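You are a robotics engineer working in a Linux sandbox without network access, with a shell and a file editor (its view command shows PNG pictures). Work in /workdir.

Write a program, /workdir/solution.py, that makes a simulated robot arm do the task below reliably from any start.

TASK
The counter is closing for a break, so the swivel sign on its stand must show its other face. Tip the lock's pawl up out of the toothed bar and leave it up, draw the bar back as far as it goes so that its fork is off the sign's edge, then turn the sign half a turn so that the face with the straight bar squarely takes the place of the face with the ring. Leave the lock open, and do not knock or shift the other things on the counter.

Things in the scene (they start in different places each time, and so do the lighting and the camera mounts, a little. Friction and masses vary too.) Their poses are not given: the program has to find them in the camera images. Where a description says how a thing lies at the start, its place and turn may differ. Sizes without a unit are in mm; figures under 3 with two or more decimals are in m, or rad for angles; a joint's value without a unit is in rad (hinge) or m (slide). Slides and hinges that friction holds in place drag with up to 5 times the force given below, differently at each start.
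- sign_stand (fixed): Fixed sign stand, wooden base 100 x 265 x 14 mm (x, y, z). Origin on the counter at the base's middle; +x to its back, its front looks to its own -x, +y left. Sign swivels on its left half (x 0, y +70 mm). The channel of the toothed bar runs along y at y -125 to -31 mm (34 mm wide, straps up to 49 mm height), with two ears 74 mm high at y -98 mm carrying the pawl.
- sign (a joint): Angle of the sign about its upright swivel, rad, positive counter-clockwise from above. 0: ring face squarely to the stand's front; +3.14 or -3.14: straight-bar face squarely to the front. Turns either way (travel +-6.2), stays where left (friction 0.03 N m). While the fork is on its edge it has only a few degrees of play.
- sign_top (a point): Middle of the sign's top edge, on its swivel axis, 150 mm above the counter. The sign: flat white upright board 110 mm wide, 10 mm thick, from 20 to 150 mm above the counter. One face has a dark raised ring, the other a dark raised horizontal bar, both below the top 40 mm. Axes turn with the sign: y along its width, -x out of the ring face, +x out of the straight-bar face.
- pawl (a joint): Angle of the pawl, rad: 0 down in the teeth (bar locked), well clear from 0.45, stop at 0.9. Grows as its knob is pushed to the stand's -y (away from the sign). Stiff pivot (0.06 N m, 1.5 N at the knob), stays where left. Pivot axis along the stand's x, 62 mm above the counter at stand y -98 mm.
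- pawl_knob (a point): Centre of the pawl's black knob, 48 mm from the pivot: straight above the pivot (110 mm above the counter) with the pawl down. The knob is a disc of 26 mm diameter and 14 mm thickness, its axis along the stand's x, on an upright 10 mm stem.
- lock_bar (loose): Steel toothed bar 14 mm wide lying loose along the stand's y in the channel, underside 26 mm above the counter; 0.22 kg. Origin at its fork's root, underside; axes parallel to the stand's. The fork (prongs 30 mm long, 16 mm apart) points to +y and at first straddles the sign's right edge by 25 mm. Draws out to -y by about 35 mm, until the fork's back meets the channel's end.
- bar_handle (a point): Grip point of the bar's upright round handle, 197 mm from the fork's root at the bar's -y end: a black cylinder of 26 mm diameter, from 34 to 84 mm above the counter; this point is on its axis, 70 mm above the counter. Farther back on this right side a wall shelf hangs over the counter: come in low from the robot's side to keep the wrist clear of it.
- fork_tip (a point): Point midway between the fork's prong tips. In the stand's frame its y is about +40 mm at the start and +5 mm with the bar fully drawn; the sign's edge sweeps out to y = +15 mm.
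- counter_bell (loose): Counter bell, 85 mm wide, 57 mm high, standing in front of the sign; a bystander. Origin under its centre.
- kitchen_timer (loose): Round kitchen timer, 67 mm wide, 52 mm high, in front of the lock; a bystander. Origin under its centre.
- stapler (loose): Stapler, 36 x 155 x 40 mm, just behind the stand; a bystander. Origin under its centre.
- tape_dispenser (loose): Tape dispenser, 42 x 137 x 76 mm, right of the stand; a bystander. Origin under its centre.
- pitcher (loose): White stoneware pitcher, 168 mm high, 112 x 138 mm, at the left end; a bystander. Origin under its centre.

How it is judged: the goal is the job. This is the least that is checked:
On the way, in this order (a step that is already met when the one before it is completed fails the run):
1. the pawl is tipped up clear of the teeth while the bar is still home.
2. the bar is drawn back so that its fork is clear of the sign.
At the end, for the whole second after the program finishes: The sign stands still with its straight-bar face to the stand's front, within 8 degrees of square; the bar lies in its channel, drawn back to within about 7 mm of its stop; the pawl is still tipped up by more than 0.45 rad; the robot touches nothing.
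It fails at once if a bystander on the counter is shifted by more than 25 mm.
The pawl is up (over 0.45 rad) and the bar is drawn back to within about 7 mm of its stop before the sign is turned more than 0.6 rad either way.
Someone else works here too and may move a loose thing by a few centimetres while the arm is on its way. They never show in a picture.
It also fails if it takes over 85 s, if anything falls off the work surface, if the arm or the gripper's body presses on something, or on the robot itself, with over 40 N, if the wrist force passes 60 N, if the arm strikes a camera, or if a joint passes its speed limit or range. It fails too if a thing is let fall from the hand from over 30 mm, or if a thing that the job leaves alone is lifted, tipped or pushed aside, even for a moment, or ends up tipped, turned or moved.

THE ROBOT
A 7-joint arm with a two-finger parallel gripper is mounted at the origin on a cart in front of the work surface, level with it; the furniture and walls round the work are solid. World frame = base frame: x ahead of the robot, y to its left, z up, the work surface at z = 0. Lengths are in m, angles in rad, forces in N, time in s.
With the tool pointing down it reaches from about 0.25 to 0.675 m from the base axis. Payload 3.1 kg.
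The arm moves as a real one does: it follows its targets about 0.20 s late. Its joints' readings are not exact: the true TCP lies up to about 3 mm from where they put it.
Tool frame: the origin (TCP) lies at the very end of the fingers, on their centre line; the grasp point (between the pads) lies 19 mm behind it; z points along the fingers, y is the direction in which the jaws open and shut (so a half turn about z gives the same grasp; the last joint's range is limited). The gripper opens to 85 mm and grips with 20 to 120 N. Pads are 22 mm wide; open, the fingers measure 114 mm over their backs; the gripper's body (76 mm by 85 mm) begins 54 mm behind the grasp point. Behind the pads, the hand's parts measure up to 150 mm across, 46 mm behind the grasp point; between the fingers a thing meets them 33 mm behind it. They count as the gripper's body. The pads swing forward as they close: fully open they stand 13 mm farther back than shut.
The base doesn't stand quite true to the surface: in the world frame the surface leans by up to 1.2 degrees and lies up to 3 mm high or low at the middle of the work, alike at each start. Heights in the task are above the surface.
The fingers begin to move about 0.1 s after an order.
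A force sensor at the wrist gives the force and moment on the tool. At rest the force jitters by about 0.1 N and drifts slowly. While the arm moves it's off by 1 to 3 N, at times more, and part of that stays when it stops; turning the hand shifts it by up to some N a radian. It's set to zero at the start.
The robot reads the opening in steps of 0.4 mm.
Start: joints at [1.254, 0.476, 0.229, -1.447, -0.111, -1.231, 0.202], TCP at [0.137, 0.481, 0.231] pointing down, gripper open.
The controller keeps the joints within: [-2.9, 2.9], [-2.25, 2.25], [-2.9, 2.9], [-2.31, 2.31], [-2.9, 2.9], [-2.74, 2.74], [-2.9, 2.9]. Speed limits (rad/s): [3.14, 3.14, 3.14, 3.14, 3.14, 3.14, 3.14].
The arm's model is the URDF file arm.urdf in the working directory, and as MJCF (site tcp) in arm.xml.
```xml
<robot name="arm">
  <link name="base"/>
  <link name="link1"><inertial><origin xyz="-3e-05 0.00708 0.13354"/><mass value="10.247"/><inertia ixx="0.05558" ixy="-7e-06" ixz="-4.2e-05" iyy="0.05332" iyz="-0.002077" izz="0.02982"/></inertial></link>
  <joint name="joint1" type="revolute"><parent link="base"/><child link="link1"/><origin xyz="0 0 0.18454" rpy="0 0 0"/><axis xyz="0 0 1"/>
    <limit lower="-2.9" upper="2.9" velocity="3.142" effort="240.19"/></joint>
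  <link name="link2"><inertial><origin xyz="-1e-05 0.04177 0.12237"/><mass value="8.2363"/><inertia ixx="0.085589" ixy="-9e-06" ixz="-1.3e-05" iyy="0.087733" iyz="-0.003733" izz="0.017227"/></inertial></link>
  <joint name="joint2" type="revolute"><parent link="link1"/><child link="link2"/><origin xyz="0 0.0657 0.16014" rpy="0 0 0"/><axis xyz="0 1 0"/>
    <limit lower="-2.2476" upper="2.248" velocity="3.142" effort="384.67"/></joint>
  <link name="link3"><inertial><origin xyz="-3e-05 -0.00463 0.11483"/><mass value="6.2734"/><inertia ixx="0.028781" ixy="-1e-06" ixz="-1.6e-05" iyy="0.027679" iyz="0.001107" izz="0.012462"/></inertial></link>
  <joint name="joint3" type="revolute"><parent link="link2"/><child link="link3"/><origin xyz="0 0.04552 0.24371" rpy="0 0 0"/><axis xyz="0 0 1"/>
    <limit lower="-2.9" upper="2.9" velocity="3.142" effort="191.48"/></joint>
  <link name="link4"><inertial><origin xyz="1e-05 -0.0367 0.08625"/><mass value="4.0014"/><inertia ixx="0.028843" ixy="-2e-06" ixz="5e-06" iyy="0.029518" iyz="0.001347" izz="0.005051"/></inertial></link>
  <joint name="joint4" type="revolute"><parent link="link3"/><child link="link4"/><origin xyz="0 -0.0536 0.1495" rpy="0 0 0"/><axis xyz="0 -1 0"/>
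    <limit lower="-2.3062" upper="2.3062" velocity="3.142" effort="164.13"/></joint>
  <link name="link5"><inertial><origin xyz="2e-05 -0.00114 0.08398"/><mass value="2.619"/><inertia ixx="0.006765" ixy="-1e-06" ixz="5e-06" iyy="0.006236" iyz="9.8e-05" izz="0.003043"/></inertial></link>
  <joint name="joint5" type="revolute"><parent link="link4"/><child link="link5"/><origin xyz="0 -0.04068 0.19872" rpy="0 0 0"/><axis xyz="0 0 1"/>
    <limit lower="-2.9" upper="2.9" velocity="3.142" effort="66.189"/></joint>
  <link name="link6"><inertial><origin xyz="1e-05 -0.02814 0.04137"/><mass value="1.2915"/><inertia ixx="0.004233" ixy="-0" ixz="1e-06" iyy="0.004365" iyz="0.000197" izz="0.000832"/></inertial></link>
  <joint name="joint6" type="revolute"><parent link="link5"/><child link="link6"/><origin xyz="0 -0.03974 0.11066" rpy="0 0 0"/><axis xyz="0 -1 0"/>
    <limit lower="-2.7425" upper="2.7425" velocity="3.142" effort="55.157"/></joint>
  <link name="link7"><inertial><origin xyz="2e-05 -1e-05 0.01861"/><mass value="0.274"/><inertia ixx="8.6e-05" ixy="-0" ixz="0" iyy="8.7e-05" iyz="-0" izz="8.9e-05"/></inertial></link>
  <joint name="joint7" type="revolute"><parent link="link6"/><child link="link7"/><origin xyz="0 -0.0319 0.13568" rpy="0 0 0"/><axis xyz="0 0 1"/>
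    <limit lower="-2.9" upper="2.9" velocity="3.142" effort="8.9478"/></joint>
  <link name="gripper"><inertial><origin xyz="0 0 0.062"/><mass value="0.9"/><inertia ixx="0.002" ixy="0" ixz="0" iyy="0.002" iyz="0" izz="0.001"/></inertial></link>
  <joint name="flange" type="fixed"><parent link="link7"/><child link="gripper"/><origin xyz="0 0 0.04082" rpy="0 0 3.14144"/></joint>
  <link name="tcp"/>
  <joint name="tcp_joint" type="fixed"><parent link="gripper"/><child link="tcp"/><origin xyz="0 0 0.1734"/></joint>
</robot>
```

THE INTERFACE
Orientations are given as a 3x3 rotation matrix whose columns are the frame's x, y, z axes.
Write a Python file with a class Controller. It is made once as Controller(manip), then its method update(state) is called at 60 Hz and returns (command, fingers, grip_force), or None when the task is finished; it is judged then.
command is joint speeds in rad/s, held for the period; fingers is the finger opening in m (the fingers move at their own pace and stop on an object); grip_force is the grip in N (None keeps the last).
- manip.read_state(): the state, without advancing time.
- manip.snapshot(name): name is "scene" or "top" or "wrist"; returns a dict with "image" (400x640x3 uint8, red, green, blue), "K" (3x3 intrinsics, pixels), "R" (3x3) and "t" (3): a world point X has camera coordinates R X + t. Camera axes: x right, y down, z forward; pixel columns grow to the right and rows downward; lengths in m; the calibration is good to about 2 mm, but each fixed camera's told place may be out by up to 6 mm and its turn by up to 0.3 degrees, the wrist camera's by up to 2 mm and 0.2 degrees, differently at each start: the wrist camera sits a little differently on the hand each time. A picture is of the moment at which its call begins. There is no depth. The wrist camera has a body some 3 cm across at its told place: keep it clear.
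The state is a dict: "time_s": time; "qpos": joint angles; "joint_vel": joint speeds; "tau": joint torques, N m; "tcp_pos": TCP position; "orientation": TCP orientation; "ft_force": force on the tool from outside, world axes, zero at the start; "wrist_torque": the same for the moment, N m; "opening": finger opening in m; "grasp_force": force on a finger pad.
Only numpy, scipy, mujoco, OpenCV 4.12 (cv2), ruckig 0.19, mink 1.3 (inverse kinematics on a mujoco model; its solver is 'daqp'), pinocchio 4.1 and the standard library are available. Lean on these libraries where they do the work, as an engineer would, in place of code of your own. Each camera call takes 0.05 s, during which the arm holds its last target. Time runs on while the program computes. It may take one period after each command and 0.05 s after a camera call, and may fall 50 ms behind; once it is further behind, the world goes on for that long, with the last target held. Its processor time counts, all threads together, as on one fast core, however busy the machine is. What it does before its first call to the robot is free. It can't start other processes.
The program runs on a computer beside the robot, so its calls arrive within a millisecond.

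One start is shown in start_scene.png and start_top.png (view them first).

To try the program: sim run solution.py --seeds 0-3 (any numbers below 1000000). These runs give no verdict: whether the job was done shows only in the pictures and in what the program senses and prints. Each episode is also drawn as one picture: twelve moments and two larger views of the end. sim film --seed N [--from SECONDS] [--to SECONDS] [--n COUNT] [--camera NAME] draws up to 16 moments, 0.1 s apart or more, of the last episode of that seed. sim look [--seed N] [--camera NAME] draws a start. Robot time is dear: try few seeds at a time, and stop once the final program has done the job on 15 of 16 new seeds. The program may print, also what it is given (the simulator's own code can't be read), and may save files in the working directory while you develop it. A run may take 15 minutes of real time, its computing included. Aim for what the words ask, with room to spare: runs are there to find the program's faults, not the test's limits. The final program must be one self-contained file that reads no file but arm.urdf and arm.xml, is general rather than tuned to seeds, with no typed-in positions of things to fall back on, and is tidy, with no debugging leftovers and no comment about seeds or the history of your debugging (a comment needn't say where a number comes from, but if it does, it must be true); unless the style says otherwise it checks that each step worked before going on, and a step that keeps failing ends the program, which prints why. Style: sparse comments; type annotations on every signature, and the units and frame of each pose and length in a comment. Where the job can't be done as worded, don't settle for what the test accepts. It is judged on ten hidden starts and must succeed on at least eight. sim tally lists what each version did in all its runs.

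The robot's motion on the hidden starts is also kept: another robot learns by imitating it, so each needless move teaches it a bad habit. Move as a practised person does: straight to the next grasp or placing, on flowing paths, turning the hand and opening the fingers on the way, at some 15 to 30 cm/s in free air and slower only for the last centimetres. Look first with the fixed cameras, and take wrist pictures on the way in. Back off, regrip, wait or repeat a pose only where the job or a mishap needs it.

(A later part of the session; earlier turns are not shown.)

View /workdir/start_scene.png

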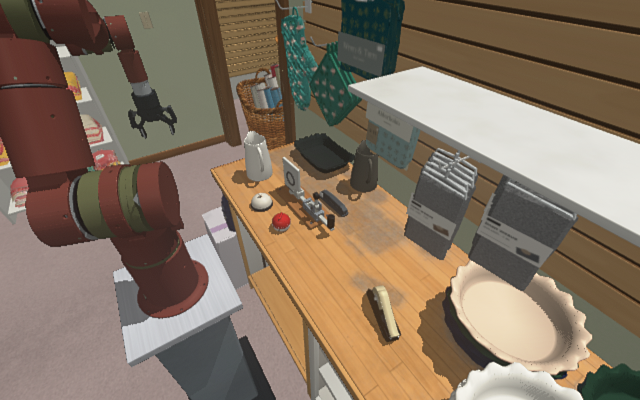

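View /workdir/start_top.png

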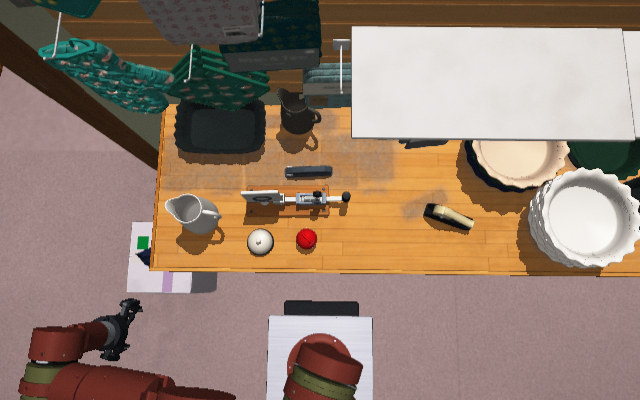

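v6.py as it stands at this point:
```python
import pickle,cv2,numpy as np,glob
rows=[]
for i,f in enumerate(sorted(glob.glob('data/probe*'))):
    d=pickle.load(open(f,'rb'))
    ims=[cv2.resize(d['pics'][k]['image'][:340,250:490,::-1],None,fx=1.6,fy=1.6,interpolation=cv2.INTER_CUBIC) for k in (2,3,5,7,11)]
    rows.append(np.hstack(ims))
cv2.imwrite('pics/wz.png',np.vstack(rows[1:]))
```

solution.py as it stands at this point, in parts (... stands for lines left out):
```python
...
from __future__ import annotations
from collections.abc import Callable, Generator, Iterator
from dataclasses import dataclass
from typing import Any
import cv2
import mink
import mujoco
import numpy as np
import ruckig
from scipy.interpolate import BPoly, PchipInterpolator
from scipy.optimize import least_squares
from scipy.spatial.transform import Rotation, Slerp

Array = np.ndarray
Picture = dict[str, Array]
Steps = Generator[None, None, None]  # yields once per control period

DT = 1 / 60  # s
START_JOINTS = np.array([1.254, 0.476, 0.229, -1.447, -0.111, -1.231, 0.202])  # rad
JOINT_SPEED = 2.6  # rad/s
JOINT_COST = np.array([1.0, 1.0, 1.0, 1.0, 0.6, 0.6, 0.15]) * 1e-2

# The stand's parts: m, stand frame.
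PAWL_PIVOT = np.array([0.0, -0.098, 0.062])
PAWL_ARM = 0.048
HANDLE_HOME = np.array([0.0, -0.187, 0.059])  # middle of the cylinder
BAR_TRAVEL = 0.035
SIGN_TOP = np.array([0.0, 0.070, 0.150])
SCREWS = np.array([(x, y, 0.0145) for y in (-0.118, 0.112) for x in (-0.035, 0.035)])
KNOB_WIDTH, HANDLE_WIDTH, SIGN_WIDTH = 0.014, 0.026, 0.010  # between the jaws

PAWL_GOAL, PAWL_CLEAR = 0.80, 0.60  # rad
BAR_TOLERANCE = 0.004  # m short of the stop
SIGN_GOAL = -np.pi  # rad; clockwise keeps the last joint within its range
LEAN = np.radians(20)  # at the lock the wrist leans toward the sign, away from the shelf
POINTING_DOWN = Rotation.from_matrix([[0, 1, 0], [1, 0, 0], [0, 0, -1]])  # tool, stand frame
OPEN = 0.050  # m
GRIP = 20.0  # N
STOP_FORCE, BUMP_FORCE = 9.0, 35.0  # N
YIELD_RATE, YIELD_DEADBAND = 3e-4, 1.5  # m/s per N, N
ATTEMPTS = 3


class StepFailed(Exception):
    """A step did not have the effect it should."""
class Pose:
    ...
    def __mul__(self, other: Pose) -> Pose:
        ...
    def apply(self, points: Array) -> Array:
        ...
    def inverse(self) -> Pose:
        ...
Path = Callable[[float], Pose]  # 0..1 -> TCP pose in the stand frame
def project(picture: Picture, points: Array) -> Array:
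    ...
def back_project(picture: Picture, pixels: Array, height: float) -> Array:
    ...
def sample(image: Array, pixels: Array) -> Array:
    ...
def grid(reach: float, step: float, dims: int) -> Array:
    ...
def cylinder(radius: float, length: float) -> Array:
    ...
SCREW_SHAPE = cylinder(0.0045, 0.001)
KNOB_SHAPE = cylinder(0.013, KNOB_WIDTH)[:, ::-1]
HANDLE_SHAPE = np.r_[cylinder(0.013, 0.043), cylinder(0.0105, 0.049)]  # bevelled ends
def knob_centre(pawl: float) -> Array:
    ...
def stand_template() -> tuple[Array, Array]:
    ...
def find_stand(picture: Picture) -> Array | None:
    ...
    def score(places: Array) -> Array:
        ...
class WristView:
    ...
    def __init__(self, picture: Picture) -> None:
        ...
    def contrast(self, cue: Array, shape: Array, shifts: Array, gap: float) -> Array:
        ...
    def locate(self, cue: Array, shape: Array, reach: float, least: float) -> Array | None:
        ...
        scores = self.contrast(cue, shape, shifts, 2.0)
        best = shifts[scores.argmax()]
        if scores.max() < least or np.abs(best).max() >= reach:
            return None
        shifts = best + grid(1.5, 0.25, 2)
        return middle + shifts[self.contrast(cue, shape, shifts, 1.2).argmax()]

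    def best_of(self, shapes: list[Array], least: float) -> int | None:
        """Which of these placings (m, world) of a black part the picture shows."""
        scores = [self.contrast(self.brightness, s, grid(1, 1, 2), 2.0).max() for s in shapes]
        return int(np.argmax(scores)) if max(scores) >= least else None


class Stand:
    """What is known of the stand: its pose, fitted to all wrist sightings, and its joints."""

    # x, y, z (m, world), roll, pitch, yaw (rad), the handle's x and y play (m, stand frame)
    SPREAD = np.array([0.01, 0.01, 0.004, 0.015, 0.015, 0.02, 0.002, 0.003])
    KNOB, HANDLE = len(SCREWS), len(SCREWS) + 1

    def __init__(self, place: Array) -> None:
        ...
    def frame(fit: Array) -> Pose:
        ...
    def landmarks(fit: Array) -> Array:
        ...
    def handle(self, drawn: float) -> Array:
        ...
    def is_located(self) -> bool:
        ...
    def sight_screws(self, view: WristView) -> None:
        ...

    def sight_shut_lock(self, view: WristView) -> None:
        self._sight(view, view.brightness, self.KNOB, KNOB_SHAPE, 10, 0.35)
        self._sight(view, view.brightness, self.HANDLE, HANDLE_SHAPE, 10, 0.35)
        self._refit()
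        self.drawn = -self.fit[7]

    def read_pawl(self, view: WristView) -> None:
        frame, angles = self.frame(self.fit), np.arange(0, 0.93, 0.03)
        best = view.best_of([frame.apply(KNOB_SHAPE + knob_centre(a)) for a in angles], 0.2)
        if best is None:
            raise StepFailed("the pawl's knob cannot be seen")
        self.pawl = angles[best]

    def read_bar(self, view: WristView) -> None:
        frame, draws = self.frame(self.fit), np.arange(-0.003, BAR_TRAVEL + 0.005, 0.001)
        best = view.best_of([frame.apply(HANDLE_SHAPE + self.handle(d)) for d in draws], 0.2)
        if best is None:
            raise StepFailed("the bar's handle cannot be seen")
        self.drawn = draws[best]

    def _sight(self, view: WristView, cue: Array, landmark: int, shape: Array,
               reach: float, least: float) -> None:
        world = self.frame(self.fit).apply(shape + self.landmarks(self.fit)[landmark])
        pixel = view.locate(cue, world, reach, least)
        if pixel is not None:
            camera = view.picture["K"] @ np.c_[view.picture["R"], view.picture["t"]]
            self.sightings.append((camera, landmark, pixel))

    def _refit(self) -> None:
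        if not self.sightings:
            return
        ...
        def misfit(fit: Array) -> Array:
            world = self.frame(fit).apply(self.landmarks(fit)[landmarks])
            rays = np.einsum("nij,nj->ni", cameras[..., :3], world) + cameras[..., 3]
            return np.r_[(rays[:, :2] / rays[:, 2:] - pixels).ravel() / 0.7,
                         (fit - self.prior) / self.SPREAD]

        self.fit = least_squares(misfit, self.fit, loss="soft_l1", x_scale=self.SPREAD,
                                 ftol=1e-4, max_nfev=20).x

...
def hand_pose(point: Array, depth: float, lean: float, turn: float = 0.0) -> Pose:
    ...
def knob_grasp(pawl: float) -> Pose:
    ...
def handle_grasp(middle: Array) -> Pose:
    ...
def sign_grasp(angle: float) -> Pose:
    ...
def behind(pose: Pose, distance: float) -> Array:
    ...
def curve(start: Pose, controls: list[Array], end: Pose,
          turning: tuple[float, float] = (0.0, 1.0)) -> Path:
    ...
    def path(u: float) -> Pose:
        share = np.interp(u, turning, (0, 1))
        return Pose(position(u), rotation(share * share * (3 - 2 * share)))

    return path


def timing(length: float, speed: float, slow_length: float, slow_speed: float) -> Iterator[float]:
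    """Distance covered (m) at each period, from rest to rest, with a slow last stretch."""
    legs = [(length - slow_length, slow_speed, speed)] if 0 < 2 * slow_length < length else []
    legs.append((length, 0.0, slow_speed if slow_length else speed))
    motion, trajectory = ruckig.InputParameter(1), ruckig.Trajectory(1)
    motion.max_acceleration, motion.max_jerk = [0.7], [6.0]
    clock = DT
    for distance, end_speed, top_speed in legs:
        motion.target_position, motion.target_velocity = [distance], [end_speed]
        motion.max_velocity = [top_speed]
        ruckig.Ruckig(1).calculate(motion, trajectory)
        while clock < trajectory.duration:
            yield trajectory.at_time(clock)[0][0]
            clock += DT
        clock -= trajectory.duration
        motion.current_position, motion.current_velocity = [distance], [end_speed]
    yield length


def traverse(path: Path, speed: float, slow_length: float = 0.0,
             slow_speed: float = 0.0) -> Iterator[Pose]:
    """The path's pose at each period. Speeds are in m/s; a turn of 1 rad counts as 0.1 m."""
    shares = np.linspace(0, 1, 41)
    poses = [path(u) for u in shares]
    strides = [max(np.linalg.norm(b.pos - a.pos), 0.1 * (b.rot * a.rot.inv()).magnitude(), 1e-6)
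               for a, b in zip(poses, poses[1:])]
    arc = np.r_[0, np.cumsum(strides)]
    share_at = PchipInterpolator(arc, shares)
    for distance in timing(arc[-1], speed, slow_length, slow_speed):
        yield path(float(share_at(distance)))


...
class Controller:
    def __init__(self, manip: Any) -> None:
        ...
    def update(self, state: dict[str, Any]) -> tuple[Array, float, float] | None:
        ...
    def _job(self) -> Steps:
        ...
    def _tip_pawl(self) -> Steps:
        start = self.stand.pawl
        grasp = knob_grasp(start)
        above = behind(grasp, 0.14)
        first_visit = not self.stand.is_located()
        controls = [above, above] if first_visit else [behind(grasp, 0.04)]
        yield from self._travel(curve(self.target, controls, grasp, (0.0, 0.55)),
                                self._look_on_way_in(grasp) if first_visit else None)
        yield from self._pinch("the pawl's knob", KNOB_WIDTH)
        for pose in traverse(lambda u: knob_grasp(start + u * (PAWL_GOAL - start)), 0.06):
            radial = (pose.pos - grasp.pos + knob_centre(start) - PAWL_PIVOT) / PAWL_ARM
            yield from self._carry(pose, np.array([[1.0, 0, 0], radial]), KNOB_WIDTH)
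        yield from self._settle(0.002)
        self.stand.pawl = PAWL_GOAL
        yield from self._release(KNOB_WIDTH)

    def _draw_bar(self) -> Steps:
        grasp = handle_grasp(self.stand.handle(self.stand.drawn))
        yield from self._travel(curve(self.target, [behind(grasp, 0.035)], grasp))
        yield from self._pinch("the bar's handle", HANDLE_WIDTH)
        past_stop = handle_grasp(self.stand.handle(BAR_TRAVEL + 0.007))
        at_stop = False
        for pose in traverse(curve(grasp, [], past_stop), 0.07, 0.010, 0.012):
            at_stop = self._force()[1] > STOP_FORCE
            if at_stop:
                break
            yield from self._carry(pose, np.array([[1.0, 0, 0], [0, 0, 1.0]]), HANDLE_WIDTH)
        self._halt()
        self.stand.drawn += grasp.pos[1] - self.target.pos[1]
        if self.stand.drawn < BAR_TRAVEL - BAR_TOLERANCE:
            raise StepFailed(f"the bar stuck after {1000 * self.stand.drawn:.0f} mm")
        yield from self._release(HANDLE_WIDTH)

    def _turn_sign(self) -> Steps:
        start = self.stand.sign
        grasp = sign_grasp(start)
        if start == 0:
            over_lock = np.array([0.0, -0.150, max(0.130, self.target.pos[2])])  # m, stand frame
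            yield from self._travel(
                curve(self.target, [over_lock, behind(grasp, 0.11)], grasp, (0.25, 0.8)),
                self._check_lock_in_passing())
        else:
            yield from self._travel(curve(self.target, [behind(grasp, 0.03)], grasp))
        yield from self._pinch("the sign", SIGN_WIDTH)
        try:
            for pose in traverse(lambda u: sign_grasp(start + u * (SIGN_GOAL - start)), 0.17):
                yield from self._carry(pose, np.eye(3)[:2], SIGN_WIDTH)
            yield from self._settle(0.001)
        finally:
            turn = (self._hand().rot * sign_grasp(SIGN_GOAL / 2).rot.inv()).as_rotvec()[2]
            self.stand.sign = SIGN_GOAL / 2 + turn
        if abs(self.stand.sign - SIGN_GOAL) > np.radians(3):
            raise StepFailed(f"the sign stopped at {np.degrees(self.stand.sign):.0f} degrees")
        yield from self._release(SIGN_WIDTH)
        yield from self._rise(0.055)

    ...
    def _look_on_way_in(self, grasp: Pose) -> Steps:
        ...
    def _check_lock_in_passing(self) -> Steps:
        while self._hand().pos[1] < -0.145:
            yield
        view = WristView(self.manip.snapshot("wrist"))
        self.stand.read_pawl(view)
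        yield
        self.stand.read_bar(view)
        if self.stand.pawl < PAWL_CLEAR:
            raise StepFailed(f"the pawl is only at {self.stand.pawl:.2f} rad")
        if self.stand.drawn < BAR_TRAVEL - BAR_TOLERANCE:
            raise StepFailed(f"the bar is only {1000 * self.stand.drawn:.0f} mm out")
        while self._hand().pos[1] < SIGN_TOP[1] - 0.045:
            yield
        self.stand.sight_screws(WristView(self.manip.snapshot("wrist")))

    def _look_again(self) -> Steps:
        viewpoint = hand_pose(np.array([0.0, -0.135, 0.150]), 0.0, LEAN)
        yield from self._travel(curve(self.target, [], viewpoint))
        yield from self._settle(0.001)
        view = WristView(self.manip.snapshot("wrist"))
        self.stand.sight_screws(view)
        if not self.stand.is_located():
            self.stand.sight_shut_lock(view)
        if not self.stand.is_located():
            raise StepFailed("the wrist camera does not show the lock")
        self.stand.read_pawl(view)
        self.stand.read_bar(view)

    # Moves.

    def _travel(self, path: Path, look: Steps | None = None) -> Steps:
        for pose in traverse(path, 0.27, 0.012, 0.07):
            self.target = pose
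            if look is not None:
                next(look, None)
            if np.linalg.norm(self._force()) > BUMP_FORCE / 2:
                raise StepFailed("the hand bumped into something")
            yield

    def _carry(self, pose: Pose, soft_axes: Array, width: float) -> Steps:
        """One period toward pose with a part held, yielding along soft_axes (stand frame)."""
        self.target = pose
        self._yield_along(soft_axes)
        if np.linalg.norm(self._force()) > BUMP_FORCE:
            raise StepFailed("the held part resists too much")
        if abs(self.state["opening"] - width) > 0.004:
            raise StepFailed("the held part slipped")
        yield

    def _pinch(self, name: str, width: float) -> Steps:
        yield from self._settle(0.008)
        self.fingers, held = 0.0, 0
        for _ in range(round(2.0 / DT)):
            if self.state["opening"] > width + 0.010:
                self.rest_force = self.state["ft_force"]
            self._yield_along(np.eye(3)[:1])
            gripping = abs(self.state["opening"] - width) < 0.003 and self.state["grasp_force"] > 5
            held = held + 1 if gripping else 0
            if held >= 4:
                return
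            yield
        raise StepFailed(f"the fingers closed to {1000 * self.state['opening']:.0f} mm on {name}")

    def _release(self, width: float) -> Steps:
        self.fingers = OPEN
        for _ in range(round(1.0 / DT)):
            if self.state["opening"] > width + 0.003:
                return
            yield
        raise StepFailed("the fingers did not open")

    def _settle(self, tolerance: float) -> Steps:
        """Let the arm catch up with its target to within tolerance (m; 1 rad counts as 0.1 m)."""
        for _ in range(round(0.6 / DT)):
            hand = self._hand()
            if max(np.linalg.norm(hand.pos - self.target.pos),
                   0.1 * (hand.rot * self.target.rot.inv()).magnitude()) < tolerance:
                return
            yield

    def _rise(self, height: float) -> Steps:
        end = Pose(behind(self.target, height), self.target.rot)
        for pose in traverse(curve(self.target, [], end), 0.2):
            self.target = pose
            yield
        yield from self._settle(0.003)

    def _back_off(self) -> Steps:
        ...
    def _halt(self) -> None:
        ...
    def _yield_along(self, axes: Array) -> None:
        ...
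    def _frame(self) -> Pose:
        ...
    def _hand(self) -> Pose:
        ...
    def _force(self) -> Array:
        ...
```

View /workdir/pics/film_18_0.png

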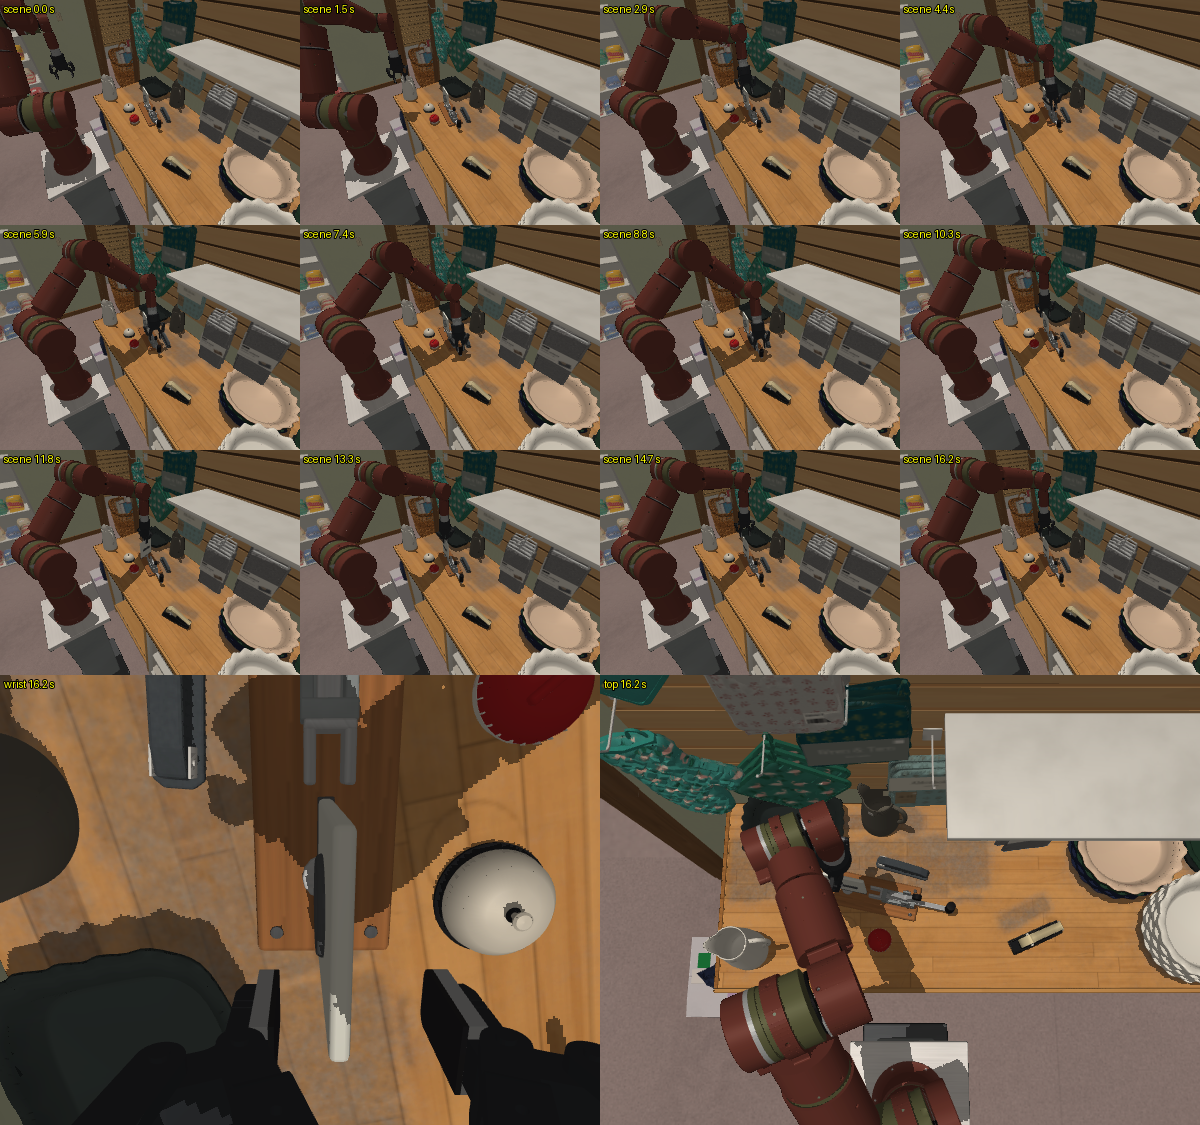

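```bash
cd /workdir; cat > v7.py <<'E'
from solution import *
import pickle,sys
ims=[]
for tag,ks in(('0.560_0.104',[4]),('0.515_0.144',[4,5,6])):
    d=pickle.load(open(f'data/run_{tag}.pkl','rb'));s=Stand(np.zeros(3));s.fit=d['log'][-1]['fit']
    for k in ks:
        p=d['pics'][k][1];v=WristView(p);fr=s.frame(s.fit)
        print(np.round([v.contrast(v.brightness,fr.apply(HANDLE_SHAPE+s.handle(x)),grid(1,1,2),2.).max() for x in np.arange(.024,.04,.001)],2))
        im=cv2.resize(p['image'][...,::-1],None,fx=3,fy=3,interpolation=cv2.INTER_CUBIC)
        for sh in(HANDLE_SHAPE+s.handle(.035),KNOB_SHAPE+knob_centre(.75)):
            cv2.polylines(im,[cv2.convexHull((project(p,fr.apply(sh))*3+1).astype(np.int32))],True,(0,255,0))
        ims.append(im[:1100,800:1300])
cv2.imwrite('pics/fit.png',np.hstack(ims))
E
python v7.py; python - <<'E'
import numpy,scipy;print(numpy.__version__,scipy.__version__)
import os;print({k:v for k,v in os.environ.items() if 'THREAD' in k})
E
```

View /workdir/pics/fit.png

```text
[0.25 0.28 0.37 0.53 0.7  0.87 1.01 1.04 1.07 1.05 0.95 0.8  0.62 0.52
 0.49 0.47]
[0.44 0.54 0.62 0.64 0.66 0.64 0.57 0.49 0.41 0.37 0.35 0.35 0.35 0.35
 0.36 0.35]
[0.37 0.51 0.64 0.74 0.77 0.78 0.8  0.74 0.64 0.52 0.42 0.37 0.34 0.33
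 0.33 0.33]
[0.59 0.63 0.65 0.66 0.63 0.55 0.45 0.35 0.31 0.29 0.3  0.29 0.29 0.3
 0.3  0.29]
2.3.5 1.16.1
{}
```

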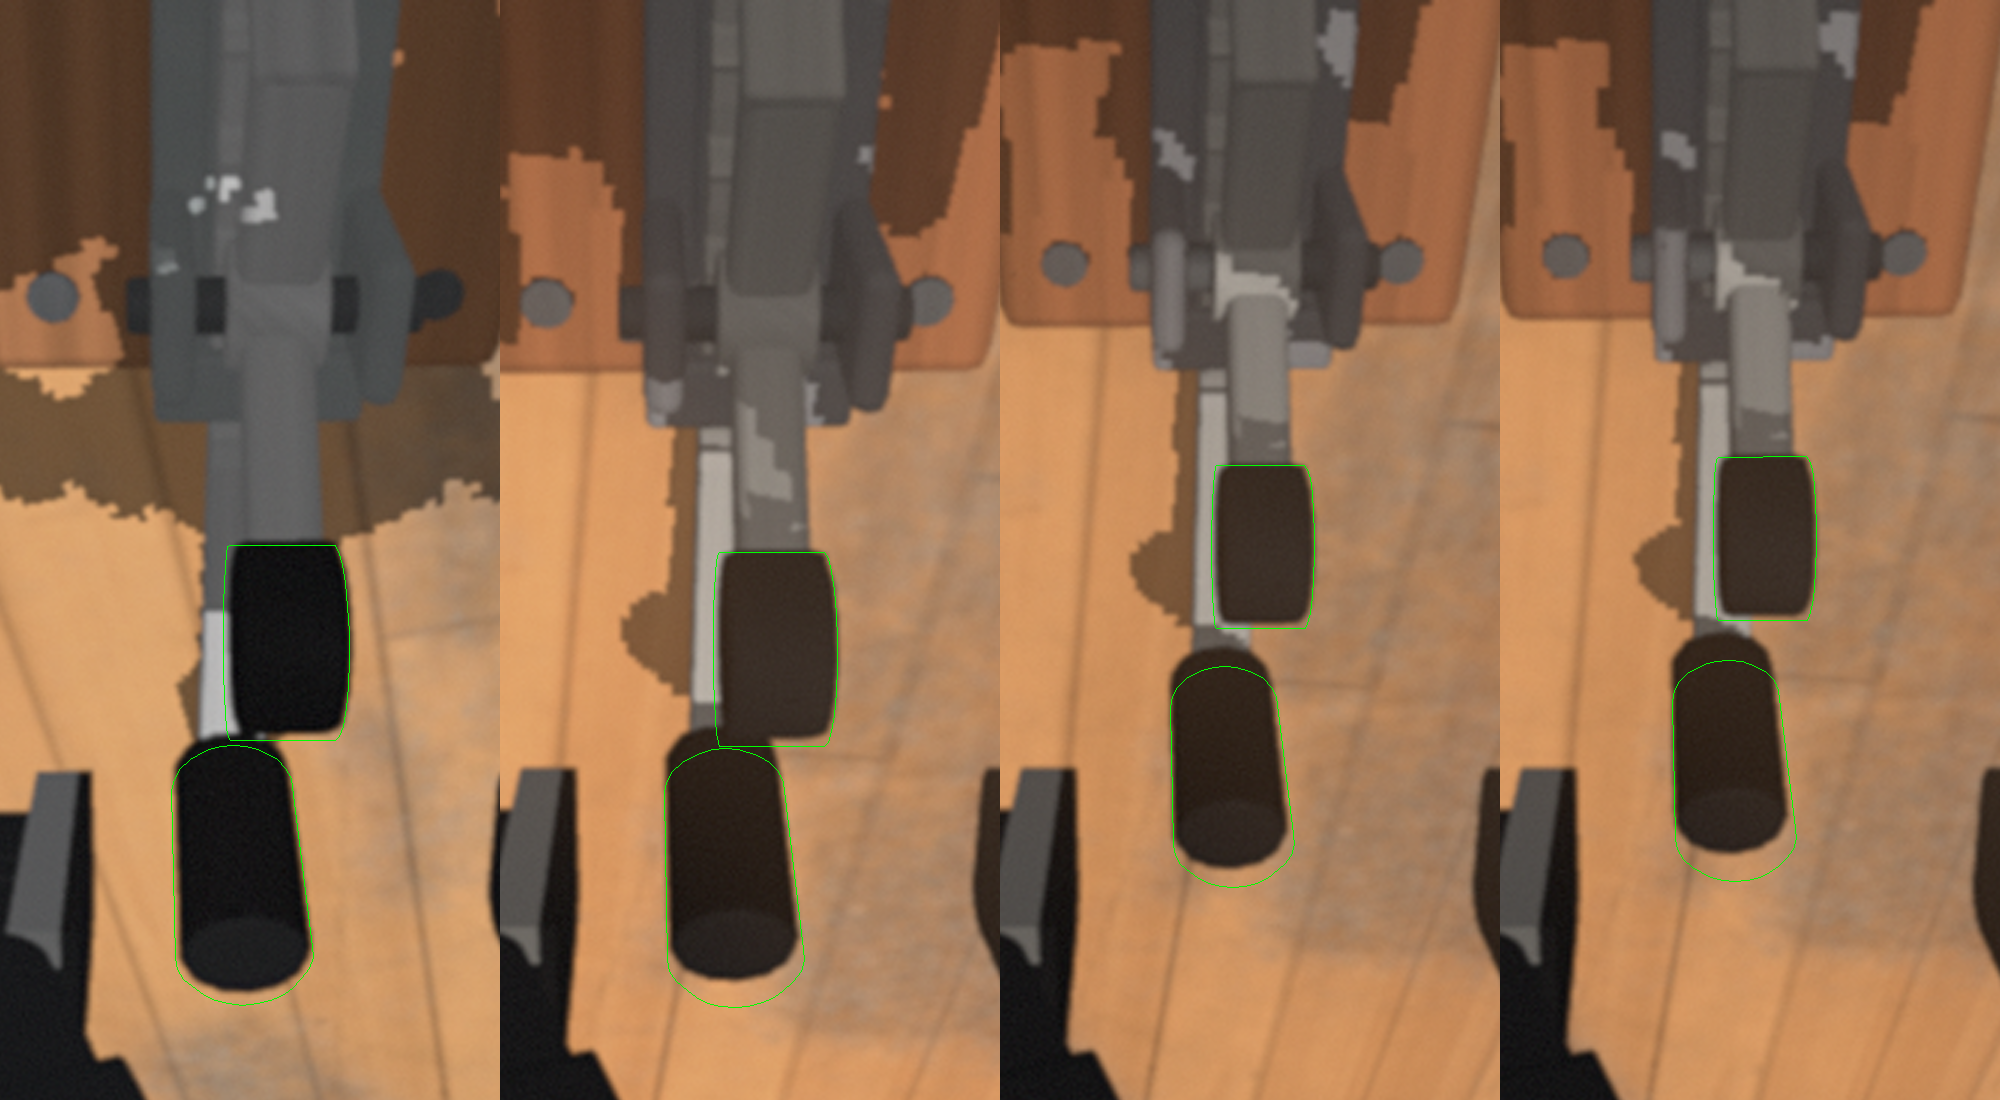

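```bash
cd /workdir; cat > v8.py <<'E'
from solution import *
import pickle,sys
rows=[]
for tag in('0.560_0.104','0.515_0.144'):
    d=pickle.load(open(f'data/run_{tag}.pkl','rb'));s=Stand(np.zeros(3));s.fit=d['log'][-1]['fit'];fr=s.frame(s.fit)
    for k,z in ((-3,40),(-4,40),(-2,36),(0,36)) if '560' in tag else ((-2,36),(0,36)):
        p=d['pics'][k][1];Y,X=np.meshgrid(np.arange(60,-240,-1/6),np.arange(-20,20,1/6))
        im=cv2.remap(p['image'][...,::-1].copy(),project(p,fr.apply(np.stack([X,Y,0*X+z],-1)/1e3)).astype(np.float32),None,cv2.INTER_CUBIC)
        for y in(15,5,-31):im[::4,(60-y)*6]=(0,255,0)
        rows.append(im)
cv2.imwrite('pics/fit.png',np.vstack(rows))
E
python v8.py; sim film --seed 1 --from 8.8 --to 10.2 --n 12 --camera wrist
```

View /workdir/pics/fit.png

```text
picture: /workdir/pics/part_0_1.png
```

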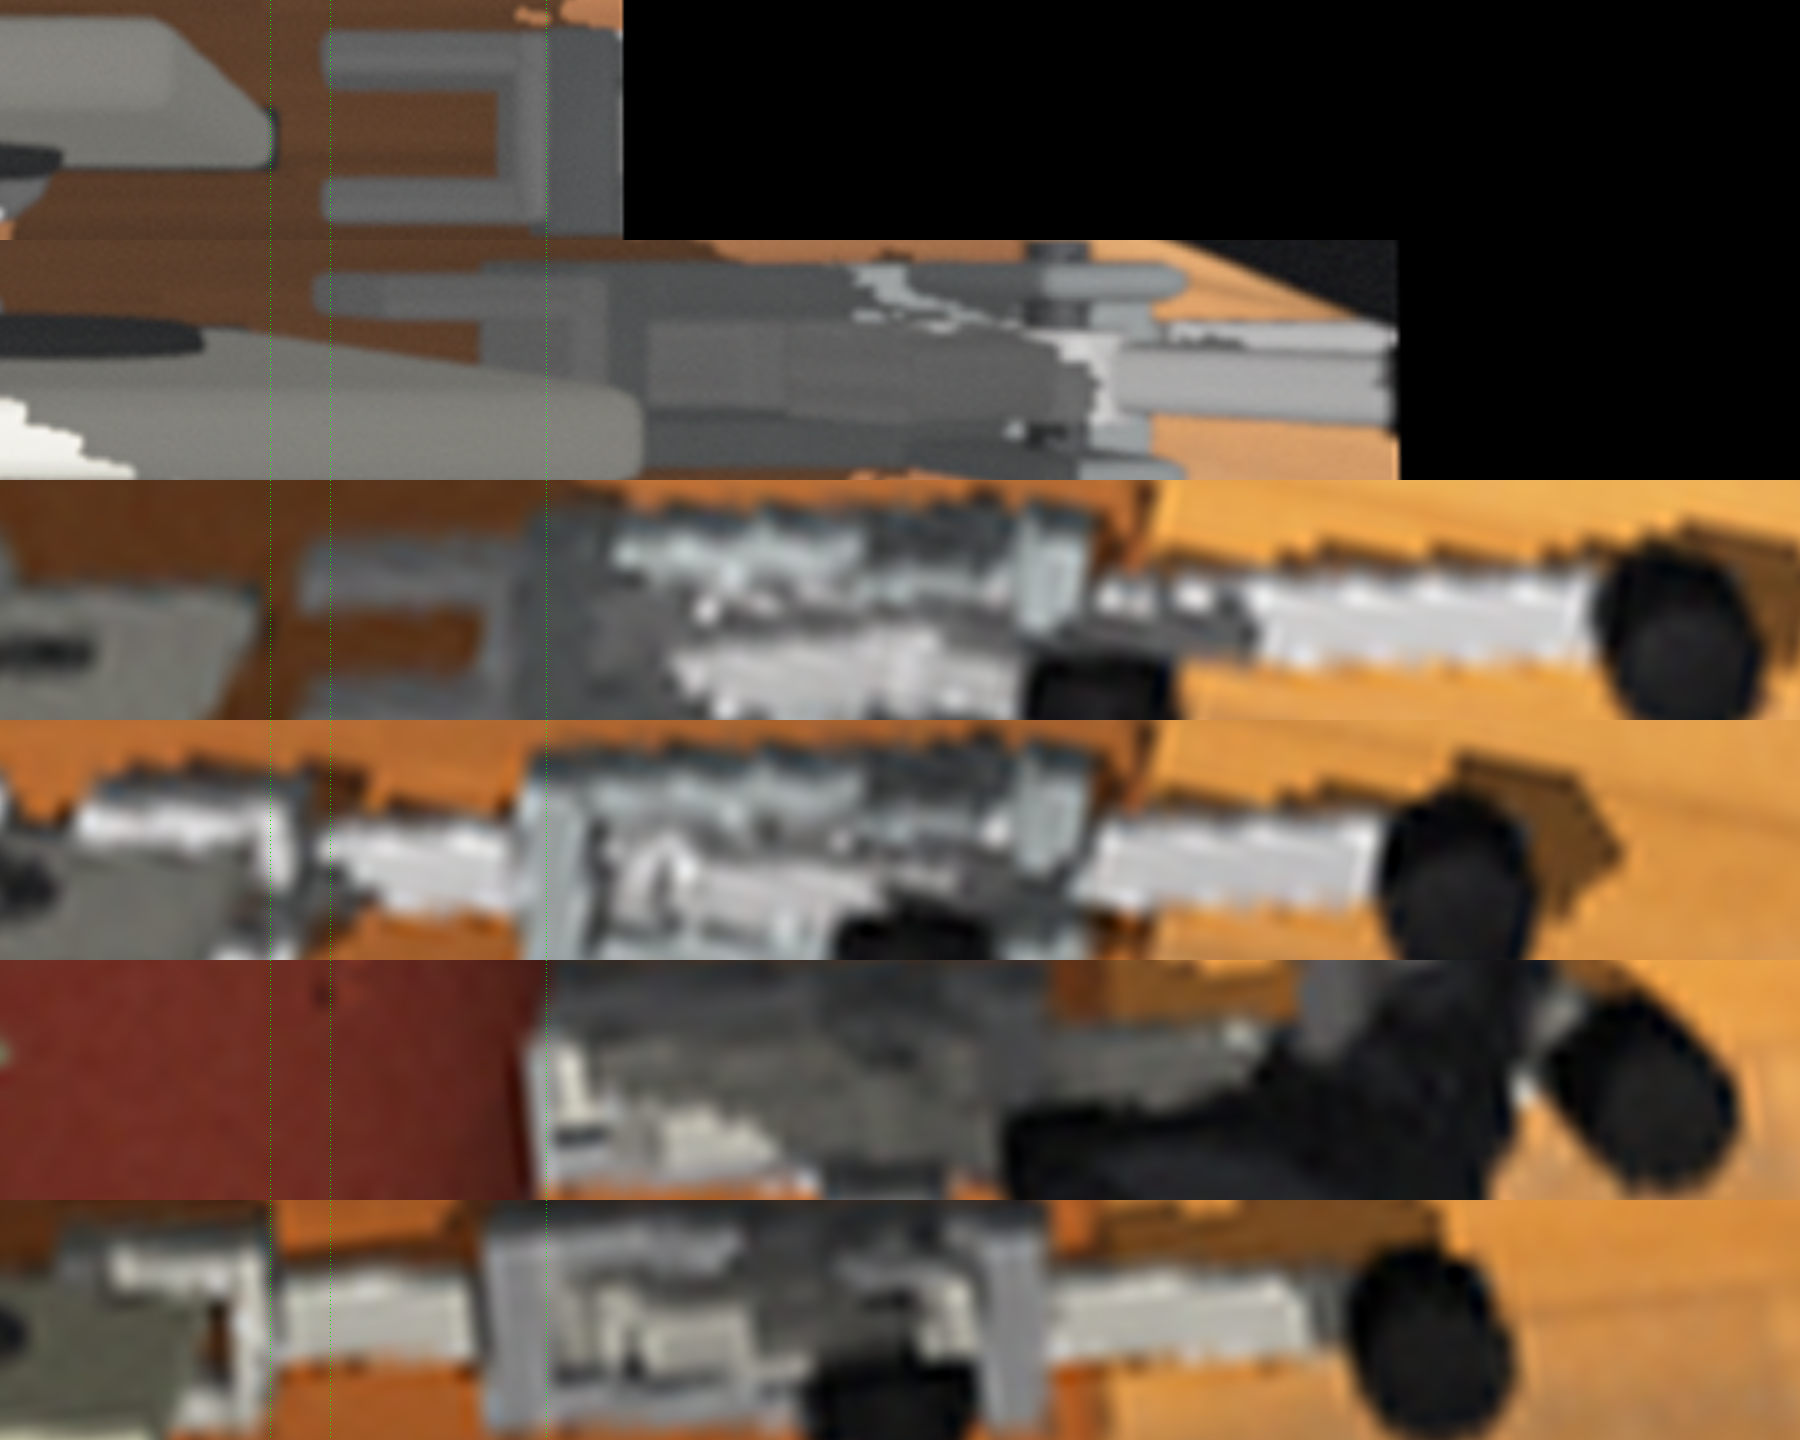

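```bash
cd /workdir; python - <<'E'
s=open('solution.py').read()
def rep(a,b):
    global s
    assert s.count(a)==1,a
    s=s.replace(a,b)
rep('''Array = np.ndarray
''','''cv2.setNumThreads(1)  # processor time is counted over all threads

Array = np.ndarray
''')
rep('''BAR_TRAVEL = 0.035
''','''PRONG_HOME = np.array([-0.0115, 0.040, 0.032])  # low on the tip of the fork's front prong
BAR_TRAVEL = 0.035
''')
a=s.index('    def best_of(');b=s.index('class Stand:')
s=s[:a].rstrip()+'\n\n\n'+s[b:]
a=s.index('    def read_pawl(');b=s.index('    def _sight(')
s=s[:a]+'''    def read_pawl(self, view: WristView) -> None:
        frame, angles = self.frame(self.fit), np.arange(0, 0.93, 0.04)
        scores = [view.contrast(view.brightness, frame.apply(KNOB_SHAPE + knob_centre(angle)),
                                grid(1, 1, 2), 2.0).max() for angle in angles]
        if max(scores) < 0.2:
            raise StepFailed("the pawl's knob cannot be seen")
        self.pawl = angles[np.argmax(scores)]

    def read_bar(self, view: WristView) -> None:
        """Find where the grey prong ends against the wooden base."""
        draws = np.arange(-0.003, BAR_TRAVEL + 0.005, 0.0005)
        tips = self.frame(self.fit).apply(PRONG_HOME - np.outer(draws, [0, 1, 0]))[:, None]
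        patch = self.frame(self.fit).rot.apply(grid(0.002, 0.001, 2) @ np.eye(2, 3) + [0, 0.0025, 0])
        scores = (sample(view.woodiness, project(view.picture, tips + patch))
                  - sample(view.woodiness, project(view.picture, tips - patch))).mean(axis=1)
        if scores.max() < 0.2:
            raise StepFailed("the bar's fork cannot be seen")
        self.drawn = draws[scores.argmax()]

'''+s[b:]
rep('''            return np.r_[(rays[:, :2] / rays[:, 2:] - pixels).ravel() / 0.7,
                         (fit - self.prior) / self.SPREAD]

        self.fit = least_squares(misfit, self.fit, loss="soft_l1", x_scale=self.SPREAD,
                                 ftol=1e-4, max_nfev=20).x
''','''            errors = (rays[:, :2] / rays[:, 2:] - pixels).ravel() / 0.7
            return np.r_[errors / (1 + errors**2) ** 0.25, (fit - self.prior) / self.SPREAD]

        self.fit = least_squares(misfit, self.fit, method="lm", x_scale=self.SPREAD, ftol=1e-3).x
''')
rep('''        self.stand.read_pawl(view)
        yield
        self.stand.read_bar(view)
        if self.stand.pawl < PAWL_CLEAR:
            raise StepFailed(f"the pawl is only at {self.stand.pawl:.2f} rad")
        if self.stand.drawn < BAR_TRAVEL - BAR_TOLERANCE:
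            raise StepFailed(f"the bar is only {1000 * self.stand.drawn:.0f} mm out")
        while self._hand().pos[1] < SIGN_TOP[1] - 0.045:
            yield
        self.stand.sight_screws(WristView(self.manip.snapshot("wrist")))
''','''        self.stand.read_pawl(view)
        if self.stand.pawl < PAWL_CLEAR:
            raise StepFailed(f"the pawl is only at {self.stand.pawl:.2f} rad")
        while self._hand().pos[1] < SIGN_TOP[1] - 0.050:
            yield
        view = WristView(self.manip.snapshot("wrist"))
        self.stand.sight_screws(view)
        self.stand.read_bar(view)
        if self.stand.drawn < BAR_TRAVEL - BAR_TOLERANCE:
            raise StepFailed(f"the bar is only {1000 * self.stand.drawn:.0f} mm out")
''')
rep('''hand_pose(np.array([0.0, -0.135, 0.150]), 0.0, LEAN)
        yield from self._travel(curve(self.target, [], viewpoint))
        yield from self._settle(0.001)''','''hand_pose(np.array([0.0, -0.030, 0.190]), 0.0, 0.0)
        yield from self._travel(curve(self.target, [], viewpoint, (0.3, 1.0)))
        yield from self._settle(0.005)''')
a=s.index('    def _settle(');b=s.index('    def _rise(')
s=s[:a]+'''    def _settle(self, speed: float) -> Steps:
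        """Wait until the lagging arm moves slower than speed (m/s; 1 rad counts as 0.1 m)."""
        for _ in range(round(0.6 / DT)):
            before = self._hand()
            yield
            if stride(before, self._hand()) < speed * DT:
                return

'''+s[b:]
rep('''    strides = [max(np.linalg.norm(b.pos - a.pos), 0.1 * (b.rot * a.rot.inv()).magnitude(), 1e-6)
               for a, b in zip(poses, poses[1:])]
    arc = np.r_[0, np.cumsum(strides)]
''','''    arc = np.cumsum([0] + [max(stride(a, b), 1e-6) for a, b in zip(poses, poses[1:])])
''')
rep('''def timing(''','''def stride(a: Pose, b: Pose) -> float:
    """The distance (m) between two poses in one frame; a turn of 1 rad counts as 0.1 m."""
    return max(np.linalg.norm(b.pos - a.pos), 0.1 * (b.rot * a.rot.inv()).magnitude())


def timing(''')
rep("Speeds are in m/s; a turn of 1 rad counts as 0.1 m.","Lengths are strides (m), speeds in m/s.")
rep("(m/s; 1 rad counts as 0.1 m)","(m/s of stride)")
rep("yield from self._settle(0.002)","yield from self._settle(0.025)")
rep("        yield from self._settle(0.008)\n","")
rep("            yield from self._settle(0.001)","            yield from self._settle(0.015)")
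rep("yield from self._settle(0.003)","yield from self._settle(0.02)")
rep("3e-4, 1.5","5e-4, 1.5")
rep("STOP_FORCE, BUMP_FORCE = 9.0, 35.0","STOP_FORCE, BUMP_FORCE, HELD_FORCE = 7.0, 18.0, 40.0")
rep("> BUMP_FORCE / 2:","> BUMP_FORCE:")
rep('''> BUMP_FORCE:
            raise StepFailed("the held''','''> HELD_FORCE:
            raise StepFailed("the held''')
rep('''        at_stop = False
        for pose in traverse(curve(grasp, [], past_stop), 0.07, 0.010, 0.012):
            at_stop = self._force()[1] > STOP_FORCE
            if at_stop:
                break
''','''        for pose in traverse(curve(grasp, [], past_stop), 0.08, 0.011, 0.02):
            if self._force()[1] > STOP_FORCE:
                break
''')
rep("BAR_TRAVEL + 0.007","BAR_TRAVEL + 0.009")
open('solution.py','w').write(s)
E
python - <<'E'
from solution import *
import pickle,glob
d=pickle.load(open('data/run_0.560_0.104.pkl','rb'));s=Stand(np.zeros(3));s.fit=d['log'][-1]['fit']
s.read_bar(WristView(d['pics'][5][1]));print(s.drawn)
for f in sorted(glob.glob('data/probe*')):
    d=pickle.load(open(f,'rb'));s=Stand(find_stand(d['top']))
    for k in(2,4,6):
        v=WristView(d['pics'][k]);s.sight_screws(v)
        if k>2:s.sight_shut_lock(v)
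    v=WristView(d['pics'][10]);s.read_bar(v);s.read_pawl(v);print(s.fit.round(4),s.drawn,s.pawl)
E
cat solution.py dbg_tail.py > dbg.py; sim run dbg.py --seeds 1-2
```

```text
0.034999999999999996
[ 5.146e-01  1.326e-01  6.000e-04 -1.010e-02  1.050e-02  1.027e-01
  3.000e-04  7.000e-04] 0.0005 0.0
[ 5.304e-01  1.439e-01 -9.000e-04 -1.370e-02  1.330e-02 -2.380e-02
  5.000e-04  0.000e+00] 0.0 0.0
[ 5.529e-01  1.007e-01 -4.000e-04 -1.250e-02  1.310e-02 -2.138e-01
  3.000e-04  1.100e-03] -0.0005 0.0
[ 5.661e-01  1.318e-01 -2.300e-03 -1.650e-02  9.100e-03 -1.929e-01
  4.000e-04  1.000e-03] -0.0015 0.0
seed 1: ran (14.58 s, 0.13 s of it while the program computed)
  peaks (forces smoothed over 0.04 s; joint_speed as a share of its limit): {'wrist_N': 13.0, 'joint_speed': 0.54}
  printed:
    Done: the lock is open and the sign is turned.
    0.515_0.144 fit [515.  132.3   0.   -9.9   6.7 104.6   0.2   0.4] pawl 0.80 drawn 36.5 sign -179.1 0123014501450123
    {'_tip': 14.0, '_draw': 11.4, '_turn': 15.9} give [ 2.4 -1.1  1.2]
seed 2: ran (14.65 s, 0.12 s of it while the program computed)
  peaks (forces smoothed over 0.04 s; joint_speed as a share of its limit): {'wrist_N': 21.96, 'joint_speed': 0.54}
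  printed:
    Done: the lock is open and the sign is turned.
    0.573_0.138 fit [ 565.9  133.7    0.5  -14.3    7.7 -187.5   -0.1    1.9] pawl 0.72 drawn 34.5 sign -179.2 001450145123
    {'_tip': 24.6, '_draw': 9.8, '_turn': 13.1} give [ 0.5 -0.8  2. ]
seed 1 drawn, picture: /workdir/pics/film_20_1.png
seed 2 drawn, picture: /workdir/pics/film_20_2.png
2 run
```

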